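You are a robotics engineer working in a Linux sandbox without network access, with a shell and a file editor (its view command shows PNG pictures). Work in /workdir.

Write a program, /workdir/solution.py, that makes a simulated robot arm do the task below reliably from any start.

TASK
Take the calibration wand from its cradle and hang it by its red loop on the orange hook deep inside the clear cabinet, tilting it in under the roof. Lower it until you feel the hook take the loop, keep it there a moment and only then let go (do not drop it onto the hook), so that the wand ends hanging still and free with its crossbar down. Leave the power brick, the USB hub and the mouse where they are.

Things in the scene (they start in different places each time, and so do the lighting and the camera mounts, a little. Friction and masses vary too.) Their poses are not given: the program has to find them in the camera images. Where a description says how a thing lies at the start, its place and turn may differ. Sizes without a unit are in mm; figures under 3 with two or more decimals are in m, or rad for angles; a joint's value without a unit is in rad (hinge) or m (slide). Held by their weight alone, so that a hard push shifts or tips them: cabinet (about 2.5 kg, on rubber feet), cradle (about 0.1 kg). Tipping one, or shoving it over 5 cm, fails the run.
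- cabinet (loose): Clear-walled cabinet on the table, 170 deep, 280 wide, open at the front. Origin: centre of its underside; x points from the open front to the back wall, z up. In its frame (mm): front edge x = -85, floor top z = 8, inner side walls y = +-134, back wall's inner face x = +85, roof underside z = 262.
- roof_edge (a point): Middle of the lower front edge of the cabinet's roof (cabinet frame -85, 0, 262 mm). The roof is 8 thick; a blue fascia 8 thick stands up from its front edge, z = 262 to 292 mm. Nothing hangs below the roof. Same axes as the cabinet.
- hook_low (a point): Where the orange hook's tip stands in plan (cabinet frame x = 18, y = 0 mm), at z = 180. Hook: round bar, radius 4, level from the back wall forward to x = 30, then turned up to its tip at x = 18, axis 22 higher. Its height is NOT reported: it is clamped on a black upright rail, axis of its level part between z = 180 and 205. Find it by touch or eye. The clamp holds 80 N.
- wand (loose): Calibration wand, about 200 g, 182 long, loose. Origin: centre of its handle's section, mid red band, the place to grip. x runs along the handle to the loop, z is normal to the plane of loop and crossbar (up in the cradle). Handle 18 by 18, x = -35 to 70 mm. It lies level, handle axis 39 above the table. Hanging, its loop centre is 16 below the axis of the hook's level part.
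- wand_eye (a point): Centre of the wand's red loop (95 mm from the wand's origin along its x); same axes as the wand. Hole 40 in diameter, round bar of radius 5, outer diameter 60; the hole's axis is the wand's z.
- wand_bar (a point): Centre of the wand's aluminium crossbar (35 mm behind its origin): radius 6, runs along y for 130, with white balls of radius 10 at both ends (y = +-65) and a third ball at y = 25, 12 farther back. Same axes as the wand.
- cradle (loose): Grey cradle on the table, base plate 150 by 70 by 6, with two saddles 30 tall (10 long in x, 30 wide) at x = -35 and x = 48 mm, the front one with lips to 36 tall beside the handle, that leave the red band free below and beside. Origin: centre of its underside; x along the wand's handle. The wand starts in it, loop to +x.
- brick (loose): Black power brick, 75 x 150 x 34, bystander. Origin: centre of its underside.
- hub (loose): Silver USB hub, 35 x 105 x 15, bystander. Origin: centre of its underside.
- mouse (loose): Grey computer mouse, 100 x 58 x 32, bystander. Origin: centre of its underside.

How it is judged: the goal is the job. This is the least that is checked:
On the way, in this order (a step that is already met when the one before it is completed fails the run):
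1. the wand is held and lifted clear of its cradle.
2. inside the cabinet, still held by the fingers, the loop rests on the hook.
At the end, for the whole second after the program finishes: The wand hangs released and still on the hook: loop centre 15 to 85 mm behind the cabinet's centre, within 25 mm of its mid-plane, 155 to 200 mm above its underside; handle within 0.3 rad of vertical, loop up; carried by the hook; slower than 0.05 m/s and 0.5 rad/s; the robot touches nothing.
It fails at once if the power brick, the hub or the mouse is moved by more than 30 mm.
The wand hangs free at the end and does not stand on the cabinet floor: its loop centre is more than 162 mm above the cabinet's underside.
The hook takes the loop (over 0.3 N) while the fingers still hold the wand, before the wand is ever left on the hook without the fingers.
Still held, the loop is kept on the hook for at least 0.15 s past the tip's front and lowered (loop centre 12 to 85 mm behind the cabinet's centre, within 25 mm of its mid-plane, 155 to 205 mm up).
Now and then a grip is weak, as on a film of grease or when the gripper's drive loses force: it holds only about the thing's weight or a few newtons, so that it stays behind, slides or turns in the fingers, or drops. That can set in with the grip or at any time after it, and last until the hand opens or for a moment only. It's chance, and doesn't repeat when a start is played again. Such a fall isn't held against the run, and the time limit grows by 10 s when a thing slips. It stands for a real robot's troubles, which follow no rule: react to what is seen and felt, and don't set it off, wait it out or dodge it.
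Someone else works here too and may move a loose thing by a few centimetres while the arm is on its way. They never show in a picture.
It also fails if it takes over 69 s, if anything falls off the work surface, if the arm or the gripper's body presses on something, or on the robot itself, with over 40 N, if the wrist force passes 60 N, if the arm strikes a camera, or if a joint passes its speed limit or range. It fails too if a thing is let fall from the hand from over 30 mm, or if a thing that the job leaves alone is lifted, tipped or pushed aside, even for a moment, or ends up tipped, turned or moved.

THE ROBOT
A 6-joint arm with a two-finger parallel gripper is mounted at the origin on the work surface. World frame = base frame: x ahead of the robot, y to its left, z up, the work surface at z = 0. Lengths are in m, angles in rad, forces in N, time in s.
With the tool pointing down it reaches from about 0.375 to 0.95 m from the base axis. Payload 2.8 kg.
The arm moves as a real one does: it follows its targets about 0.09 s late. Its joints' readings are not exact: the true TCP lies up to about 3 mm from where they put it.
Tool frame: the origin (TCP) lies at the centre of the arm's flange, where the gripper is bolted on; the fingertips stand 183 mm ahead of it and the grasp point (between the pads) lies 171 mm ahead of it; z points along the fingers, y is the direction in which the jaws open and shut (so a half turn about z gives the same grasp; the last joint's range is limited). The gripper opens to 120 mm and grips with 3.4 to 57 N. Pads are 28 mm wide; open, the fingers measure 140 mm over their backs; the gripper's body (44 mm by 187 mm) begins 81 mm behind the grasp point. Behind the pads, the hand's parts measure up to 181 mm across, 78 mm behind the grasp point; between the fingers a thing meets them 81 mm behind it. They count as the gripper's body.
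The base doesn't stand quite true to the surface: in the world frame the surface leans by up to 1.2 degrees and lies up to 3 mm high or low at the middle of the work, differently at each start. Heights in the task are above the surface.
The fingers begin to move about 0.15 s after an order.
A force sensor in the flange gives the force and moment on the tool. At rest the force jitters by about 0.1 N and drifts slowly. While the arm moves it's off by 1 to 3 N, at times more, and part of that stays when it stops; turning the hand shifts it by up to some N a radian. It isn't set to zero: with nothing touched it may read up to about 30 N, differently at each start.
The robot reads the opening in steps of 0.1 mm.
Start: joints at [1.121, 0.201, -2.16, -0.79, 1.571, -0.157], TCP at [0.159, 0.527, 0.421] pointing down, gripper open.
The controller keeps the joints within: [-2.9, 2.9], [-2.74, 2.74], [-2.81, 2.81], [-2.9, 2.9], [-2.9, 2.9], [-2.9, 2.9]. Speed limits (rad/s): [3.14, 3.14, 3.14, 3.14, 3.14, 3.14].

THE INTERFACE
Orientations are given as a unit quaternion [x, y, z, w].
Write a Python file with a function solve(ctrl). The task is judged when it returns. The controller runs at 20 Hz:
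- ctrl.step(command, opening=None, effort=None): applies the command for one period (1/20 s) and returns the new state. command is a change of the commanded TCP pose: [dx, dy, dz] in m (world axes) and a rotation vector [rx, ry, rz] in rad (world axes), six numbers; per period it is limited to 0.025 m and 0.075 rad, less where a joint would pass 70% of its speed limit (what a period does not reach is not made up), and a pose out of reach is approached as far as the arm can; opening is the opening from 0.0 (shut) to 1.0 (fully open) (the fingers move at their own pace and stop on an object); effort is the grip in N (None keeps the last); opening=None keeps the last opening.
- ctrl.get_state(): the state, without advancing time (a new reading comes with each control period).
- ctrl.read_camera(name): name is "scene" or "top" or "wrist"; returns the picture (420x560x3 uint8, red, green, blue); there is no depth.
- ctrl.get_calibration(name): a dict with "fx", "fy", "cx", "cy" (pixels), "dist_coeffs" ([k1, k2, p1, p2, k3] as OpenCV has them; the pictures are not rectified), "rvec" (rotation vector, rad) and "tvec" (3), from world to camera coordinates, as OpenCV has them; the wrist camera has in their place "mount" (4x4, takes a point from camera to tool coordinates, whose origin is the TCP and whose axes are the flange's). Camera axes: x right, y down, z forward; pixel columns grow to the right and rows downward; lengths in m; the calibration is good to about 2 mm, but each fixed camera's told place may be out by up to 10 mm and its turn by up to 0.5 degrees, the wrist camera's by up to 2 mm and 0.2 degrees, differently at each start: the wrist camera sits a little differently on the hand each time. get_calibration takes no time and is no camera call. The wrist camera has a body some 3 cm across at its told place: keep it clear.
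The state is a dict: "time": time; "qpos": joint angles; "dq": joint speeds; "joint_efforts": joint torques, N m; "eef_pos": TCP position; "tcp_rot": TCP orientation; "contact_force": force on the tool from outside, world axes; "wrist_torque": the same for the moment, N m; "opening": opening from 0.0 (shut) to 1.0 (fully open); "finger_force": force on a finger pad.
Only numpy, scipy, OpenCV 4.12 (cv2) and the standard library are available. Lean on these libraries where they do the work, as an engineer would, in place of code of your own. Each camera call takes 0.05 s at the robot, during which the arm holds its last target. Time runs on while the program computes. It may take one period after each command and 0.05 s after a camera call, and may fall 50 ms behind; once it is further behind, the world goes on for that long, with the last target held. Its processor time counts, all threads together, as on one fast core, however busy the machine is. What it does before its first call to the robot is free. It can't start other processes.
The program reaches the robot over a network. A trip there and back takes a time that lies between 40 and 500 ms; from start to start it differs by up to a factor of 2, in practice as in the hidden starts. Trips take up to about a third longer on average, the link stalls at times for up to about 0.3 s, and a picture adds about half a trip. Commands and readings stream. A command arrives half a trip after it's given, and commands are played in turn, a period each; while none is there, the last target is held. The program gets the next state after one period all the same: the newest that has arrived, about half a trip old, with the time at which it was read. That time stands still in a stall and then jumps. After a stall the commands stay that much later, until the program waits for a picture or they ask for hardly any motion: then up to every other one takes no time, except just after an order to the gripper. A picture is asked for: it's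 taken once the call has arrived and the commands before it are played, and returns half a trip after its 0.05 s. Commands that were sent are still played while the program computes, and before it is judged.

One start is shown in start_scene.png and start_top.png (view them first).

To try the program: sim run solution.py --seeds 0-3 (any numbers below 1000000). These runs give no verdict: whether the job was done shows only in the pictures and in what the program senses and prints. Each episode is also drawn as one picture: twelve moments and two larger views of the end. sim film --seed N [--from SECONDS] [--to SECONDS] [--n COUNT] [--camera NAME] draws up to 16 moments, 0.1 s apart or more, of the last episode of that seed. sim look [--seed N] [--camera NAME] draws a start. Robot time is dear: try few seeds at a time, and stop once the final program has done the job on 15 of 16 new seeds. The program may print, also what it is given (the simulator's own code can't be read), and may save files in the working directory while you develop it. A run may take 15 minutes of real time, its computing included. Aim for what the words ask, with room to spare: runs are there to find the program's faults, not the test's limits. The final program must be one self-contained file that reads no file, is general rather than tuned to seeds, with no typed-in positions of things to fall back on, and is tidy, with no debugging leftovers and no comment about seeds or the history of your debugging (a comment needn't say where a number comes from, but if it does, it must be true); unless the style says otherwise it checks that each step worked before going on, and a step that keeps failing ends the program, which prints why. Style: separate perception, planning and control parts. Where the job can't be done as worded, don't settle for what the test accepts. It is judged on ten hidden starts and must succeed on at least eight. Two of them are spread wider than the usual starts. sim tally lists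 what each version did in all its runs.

View /workdir/start_scene.png

View /workdir/start_top.png

```bash
cd /workdir; ls -la; sim --help; sim run --help; sim look --help; sim film --help; nproc; python3 -c "import cv2,scipy,numpy,sys;print(cv2.__version__,scipy.__version__,numpy.__version__,sys.version)"
```

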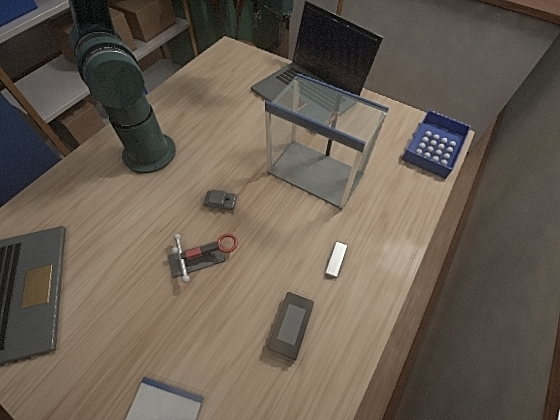

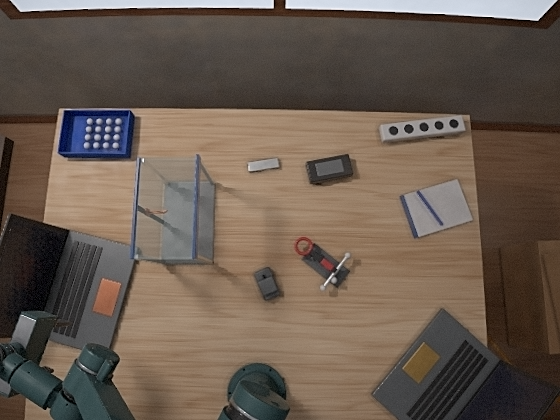

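```text
total 688
drwxr-xr-x  3 agent agent   4096 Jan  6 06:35 .
drwxr-xr-x 23 root  root    4096 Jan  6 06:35 ..
drwxr-xr-x  2 agent agent   4096 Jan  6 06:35 pics
-rw-r--r--  1 agent agent 354499 Jan  1  1970 start_scene.png
-rw-r--r--  1 agent agent 335581 Jan  1  1970 start_top.png
usage: sim [-h] {run,look,film,tally} ...

positional arguments:
  {run,look,film,tally}

options:
  -h, --help            show this help message and exit
usage: sim run [-h] [--seeds SEEDS] [--film] program

positional arguments:
  program

options:
  -h, --help     show this help message and exit
  --seeds SEEDS
  --film
usage: sim look [-h] [--seed SEED] [--camera CAMERA]

options:
  -h, --help       show this help message and exit
  --seed SEED
  --camera CAMERA
usage: sim film [-h] [--seed SEED] [--from START] [--to STOP] [--n N]
                [--camera CAMERA]

options:
  -h, --help       show this help message and exit
  --seed SEED
  --from START
  --to STOP
  --n N
  --camera CAMERA
4
4.12.0 1.16.1 2.3.5 3.13.15 (main, Aug  5 2026, 12:25:43) [GCC 15.3.0]
```

```bash
cd /workdir; for s in 0 1 2 3 4 5; do sim look --seed $s; done; sim look --seed 0 --camera wrist; ls -la pics; sim tally
```

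```text
picture: /workdir/pics/look_1.png
picture: /workdir/pics/look_2.png
picture: /workdir/pics/look_3.png
picture: /workdir/pics/look_4.png
picture: /workdir/pics/look_5.png
picture: /workdir/pics/look_6.png
picture: /workdir/pics/look_7.png
total 2444
drwxr-xr-x 2 agent agent   4096 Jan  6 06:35 .
drwxr-xr-x 3 agent agent   4096 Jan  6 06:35 ..
-rw-r--r-- 1 agent agent 358745 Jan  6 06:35 look_1.png
-rw-r--r-- 1 agent agent 368466 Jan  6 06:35 look_2.png
-rw-r--r-- 1 agent agent 366558 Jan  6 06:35 look_3.png
-rw-r--r-- 1 agent agent 362581 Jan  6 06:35 look_4.png
-rw-r--r-- 1 agent agent 368637 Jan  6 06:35 look_5.png
-rw-r--r-- 1 agent agent 366941 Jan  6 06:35 look_6.png
-rw-r--r-- 1 agent agent 293730 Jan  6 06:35 look_7.png
no runs yet
```

```bash
cd /workdir; python3 -c "
import cv2,numpy as np
I=[cv2.imread(f'pics/look_{i}.png') for i in range(1,8)]
print([i.shape for i in I])
cv2.imwrite('m.png',np.vstack([np.hstack(I[:3]),np.hstack(I[3:6])]))"
```

View /workdir/m.png

View /workdir/pics/look_7.png

```text
[(420, 560, 3), (420, 560, 3), (420, 560, 3), (420, 560, 3), (420, 560, 3), (420, 560, 3), (420, 560, 3)]
```

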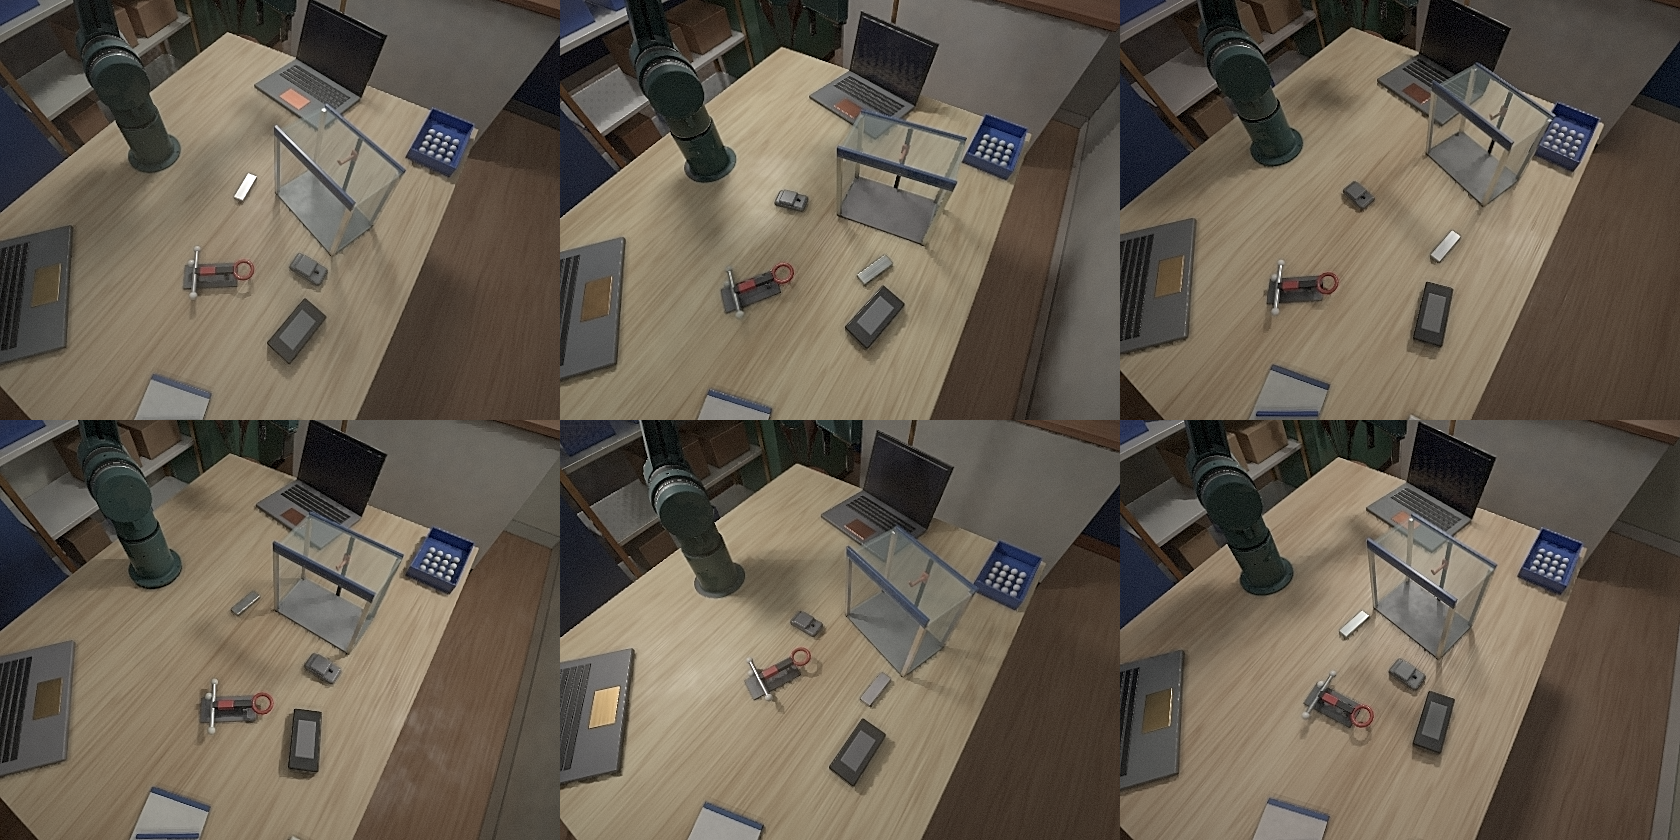

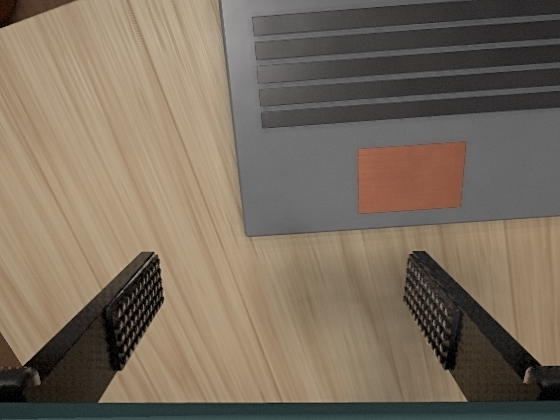

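```bash
cd /workdir; mkdir -p d; cat > probe.py <<'E'
import numpy as np, cv2, pickle, time
def solve(ctrl):
    np.set_printoptions(precision=4,suppress=True)
    s=ctrl.get_state(); print(s)
    cal={n:ctrl.get_calibration(n) for n in ("scene","top","wrist")}
    print(cal)
    im={}
    for n in cal:
        im[n]=ctrl.read_camera(n); print(ctrl.get_state()['time'])
    log=[]
    for i in range(20):
        s=ctrl.step([0.005,0,0.005,0,0,0.03] if i<10 else [0]*6); log.append(s); print(s['time'],s['eef_pos'],s['qpos'],s['contact_force'])
    pickle.dump((cal,im,log),open(f'd/probe_{int(time.time()*10)%100000}.pk','wb'))
E
sim run probe.py --seeds 0; ls d pics
```

```text
seed 0: ran (2.82 s)
  peaks (forces smoothed over 0.04 s; joint_speed as a share of its limit): {'wrist_N': 1.78, 'joint_speed': 0.24}
  printed:
    {'time': 0.0, 'qpos': array([ 1.1206,  0.2009, -2.1669, -0.7857,  1.5708, -0.1574]), 'dq': array([ 0.0009, -0.0002, -0.0037, -0.0006, -0.0028, -0.0002]), 'joint_efforts': array([ -0.1169, -41.8079,  15.1189,  -3.8036,  -0.0036,   0.003 ]), 'eef_pos': array([0.1577, 0.5245, 0.4172]), 'tcp_rot': array([ 0.8027,  0.5964, -0.005 ,  0.0026]), 'contact_force': array([  7.474 ,  13.8706, -23.2018]), 'wrist_torque': array([ 0.3606, -0.452 , -0.1525]), 'finger_force': 0.0, 'opening': 0.9997335109926715}
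    {'scene': {'fx': 307.19063337825, 'fy': 307.19063337825, 'cx': 277.4234022498566, 'cy': 211.67503723494235, 'dist_coeffs': array([-0.0299,  0.    ,  0.    ,  0.    ,  0.    ]), 'rvec': array([ 2.5064,  0.7309, -0.1968]), 'tvec': array([-0.4362, -0.2019,  1.1026])}, 'top': {'fx': 397.74511087175114, 'fy': 397.74511087175114, 'cx': 279.9394550516873, 'cy': 206.49390270651296, 'dist_coeffs': array([-0.0813,  0.    ,  0.    ,  0.    ,  0.    ]), 'rvec': array([ 2.076 , -2.1389,  0.2076]), 'tvec': array([-0.0447,  0.5876,  1.1941])}, 'wrist': {'fx': 359.1273952551725, 'fy': 359.1273952551725, 'cx': 285.2435691918803, 'cy': 211.53938999553498, 'dist_coeffs': array([-0.0112,  0.    ,  0.    ,  0.    ,  0.    ]), 'mount': array([[-0.0001, -0.9568, -0.2906,  0.082 ],
           [ 1.    , -0.0002,  0.0003,  0.0033],
           [-0.0004, -0.2906,  0.9568,  0.02  ],
           [ 0.    ,  0.    ,  0.    ,  1.    ]])}}
    0.1167
    0.25
    0.4417
    0.5 [0.1577 0.5245 0.4172] [ 1.1206  0.2009 -2.1668 -0.7857  1.5708 -0.1574] [  7.007   13.1628 -23.318 ]
    0.5417 [0.1577 0.5245 0.4173] [ 1.1206  0.2009 -2.1668 -0.7858  1.5708 -0.1574] [  6.9164  13.3023 -23.3399]
    0.5917 [0.1577 0.5244 0.4174] [ 1.1204  0.2003 -2.167  -0.7853  1.571  -0.1634] [  6.244   14.425  -24.5317]
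    0.6417 [0.1594 0.5238 0.4189] [ 1.1172  0.196  -2.164  -0.7746  1.5714 -0.1906] [  5.2767  14.3424 -24.4745]
    0.6917 [0.164  0.524  0.4239] [ 1.1099  0.1896 -2.1546 -0.7601  1.5708 -0.2244] [  5.469   14.5176 -24.193 ]
    0.7167 [0.1664 0.5242 0.427 ] [ 1.106   0.186  -2.149  -0.7527  1.5708 -0.2425] [  6.1097  14.1692 -24.2332]
    0.7917 [0.174  0.5247 0.4355] [ 1.0939  0.1759 -2.1323 -0.7289  1.5708 -0.2986] [  5.949   15.0673 -23.6362]
    0.8333 [0.178  0.5247 0.4397] [ 1.0875  0.1712 -2.124  -0.7171  1.5703 -0.325 ] [  5.9144  13.6309 -22.2351]
    0.8917 [0.1813 0.5249 0.4437] [ 1.0824  0.167  -2.1161 -0.7066  1.5713 -0.3515] [  5.1519  14.6627 -23.7355]
    0.95 [0.1856 0.5244 0.4462] [ 1.0749  0.163  -2.1079 -0.6882  1.5708 -0.3897] [  4.9536  12.8569 -25.0799]
    1.0 [0.1905 0.5244 0.4509] [ 1.0672  0.1584 -2.097  -0.6728  1.5708 -0.4259] [  5.5352  14.3829 -24.7854]
    1.0417 [0.1946 0.5247 0.4557] [ 1.0609  0.1541 -2.0868 -0.6603  1.5709 -0.4568] [  5.0638  14.9248 -22.7323]
    1.0917 [0.1998 0.5248 0.461 ] [ 1.0529  0.1496 -2.0747 -0.6446  1.5708 -0.4943] [  5.1298  14.1963 -23.3542]
    1.15 [0.2047 0.525  0.4666] [ 1.0455  0.1455 -2.0632 -0.6326  1.5701 -0.5228] [  7.2027  13.8977 -22.5508]
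    1.1917 [0.2058 0.5253 0.4685] [ 1.044   0.1442 -2.0598 -0.6301  1.5706 -0.5304] [  5.7522  14.6922 -21.9576]
    1.2417 [0.206  0.5252 0.4681] [ 1.0435  0.1446 -2.0592 -0.6273  1.5709 -0.5343] [  4.9727  14.4618 -23.4537]
    1.3 [0.2063 0.5251 0.4676] [ 1.043   0.1448 -2.059  -0.6256  1.5707 -0.5359] [  5.0313  13.587  -23.3624]
    1.35 [0.2066 0.5255 0.4687] [ 1.0429  0.1445 -2.0574 -0.6259  1.5709 -0.5365] [  4.8981  13.8543 -23.2181]
    1.4 [0.2071 0.5258 0.4696] [ 1.0424  0.1446 -2.0556 -0.6259  1.5708 -0.5367] [  5.3972  15.1163 -23.8803]
    1.4417 [0.2073 0.5259 0.4699] [ 1.0422  0.1446 -2.0547 -0.6258  1.5708 -0.5369] [  5.2191  14.4149 -23.761 ]
seed 0 drawn, picture: /workdir/pics/film_1_0.png
1 run
d:
probe_73538.pk

pics:
film_1_0.png
look_1.png
look_2.png
look_3.png
look_4.png
look_5.png
look_6.png
look_7.png
```

View /workdir/pics/film_1_0.png

```bash
cd /workdir; for s in 0 1 2 3 4 5; do sim look --seed $s --camera top; done >/dev/null;  python3 -c "
import cv2,numpy as np
I=[cv2.imread(f'pics/look_{i}.png') for i in range(8,14)]
cv2.imwrite('m.png',np.vstack([np.hstack(I[:3]),np.hstack(I[3:6])]))"
```

View /workdir/m.png

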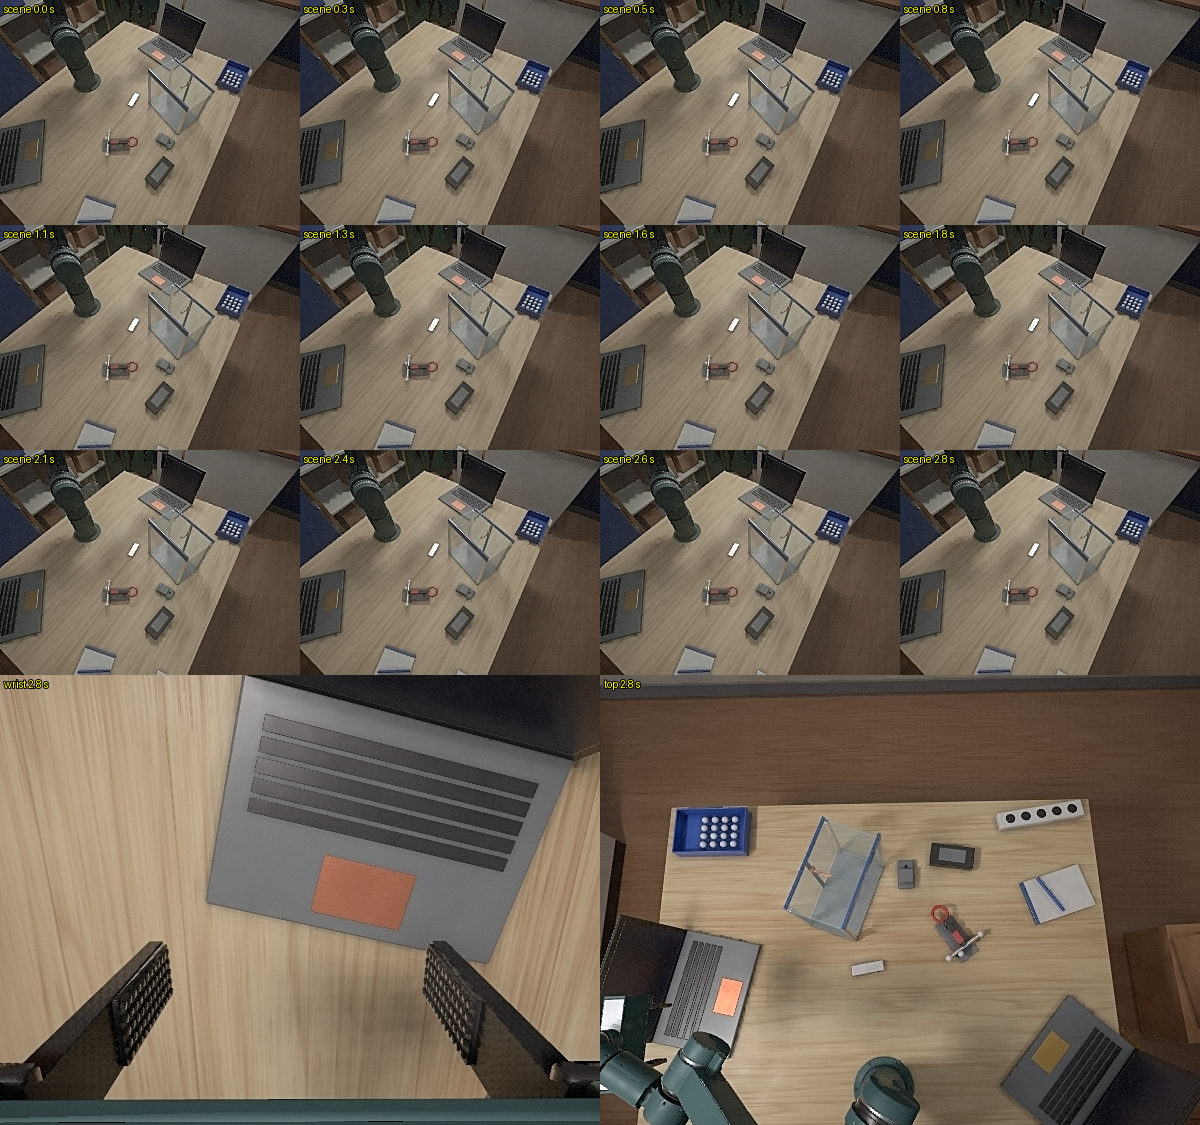

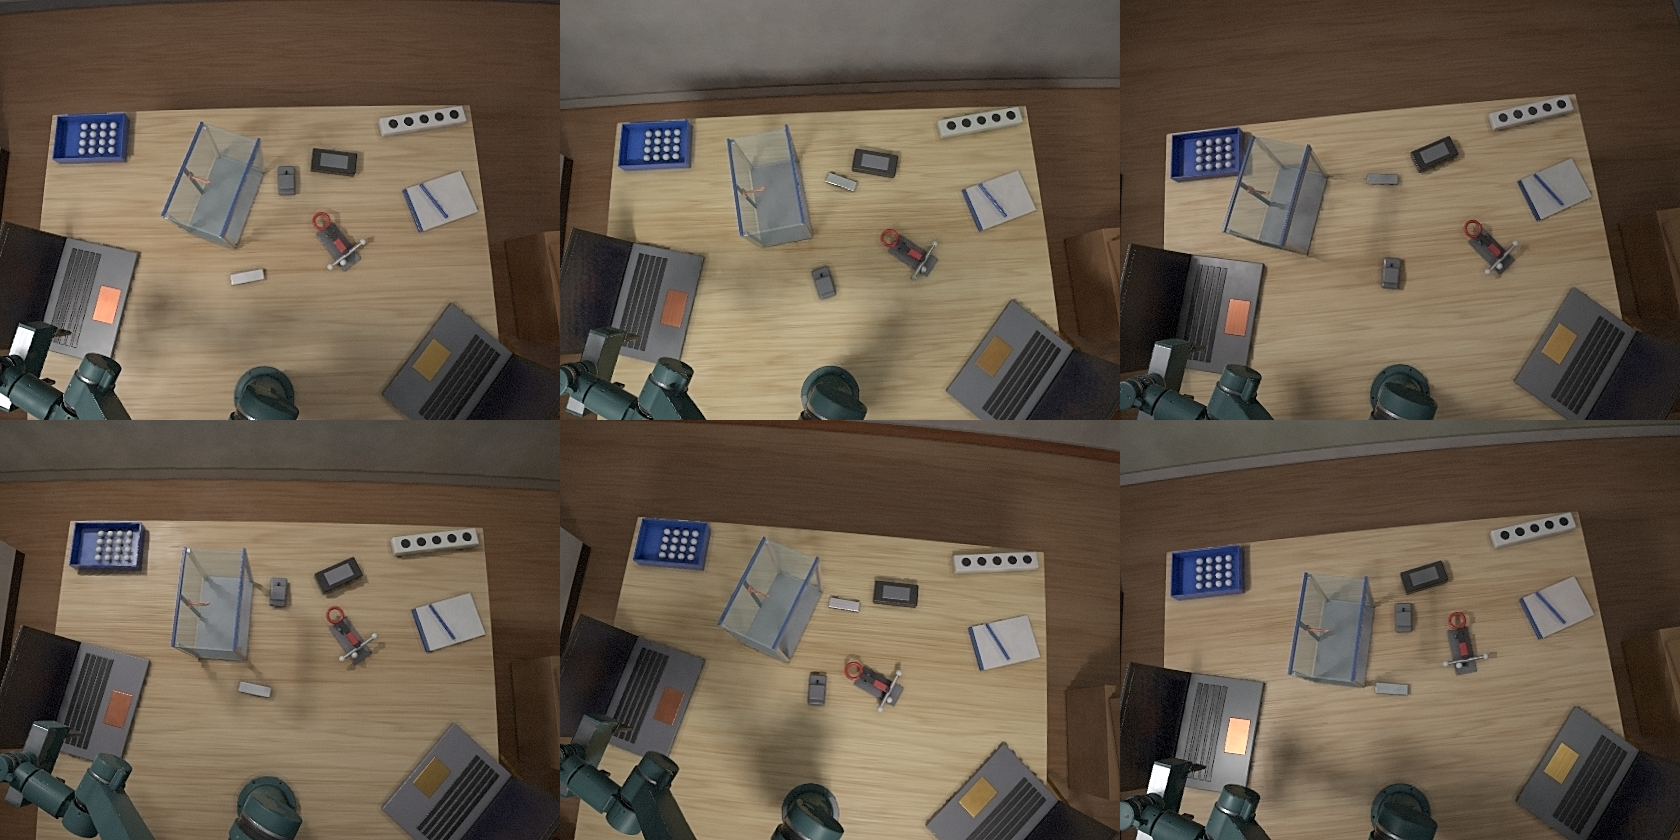

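```bash
cd /workdir; cat > t.py <<'E'
import pickle,glob,cv2,numpy as np
from scipy.spatial.transform import Rotation as R
np.set_printoptions(precision=4,suppress=True)
cal,im,log=pickle.load(open(glob.glob('d/probe*')[0],'rb'))
def bp(c,uv,z):
    K=np.array([[c['fx'],0,c['cx']],[0,c['fy'],c['cy']],[0,0,1]])
    n=cv2.undistortPoints(np.array([[uv]],float),K,c['dist_coeffs']).ravel()
    Rm=R.from_rotvec(c['rvec']).as_matrix(); o=-Rm.T@c['tvec']; d=Rm.T@np.r_[n,1]
    return o+d*(z-o[2])/d[2],o
for uv,z in [((321,221),.039),((339,245),.039),((259,140),.292),((224,236),.292),((202,124),.27),((163,215),.27)]: print(bp(cal['top'],uv,z))
print(bp(cal['scene'],(244,269),.039))
a=cv2.resize(im['top'][100:290,140:390,::-1],None,fx=4,fy=4,interpolation=cv2.INTER_CUBIC)
b=cv2.resize(im['scene'][90:280,200:420,::-1],None,fx=4,fy=4,interpolation=cv2.INTER_CUBIC)
cv2.imwrite('m.png',np.hstack([a,b]))
E
python3 t.py
```

View /workdir/m.png

```text
(array([ 0.5393, -0.1914,  0.039 ]), array([ 0.3281, -0.0715,  1.2886]))
(array([ 0.4609, -0.2444,  0.039 ]), array([ 0.3281, -0.0715,  1.2886]))
(array([ 0.7199, -0.0134,  0.292 ]), array([ 0.3281, -0.0715,  1.2886]))
(array([0.4656, 0.0797, 0.292 ]), array([ 0.3281, -0.0715,  1.2886]))
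(array([0.7816, 0.1448, 0.27  ]), array([ 0.3281, -0.0715,  1.2886]))
(array([0.5288, 0.2448, 0.27  ]), array([ 0.3281, -0.0715,  1.2886]))
(array([ 0.5278, -0.1887,  0.039 ]), array([ 0.7632, -0.3959,  0.8411]))
```

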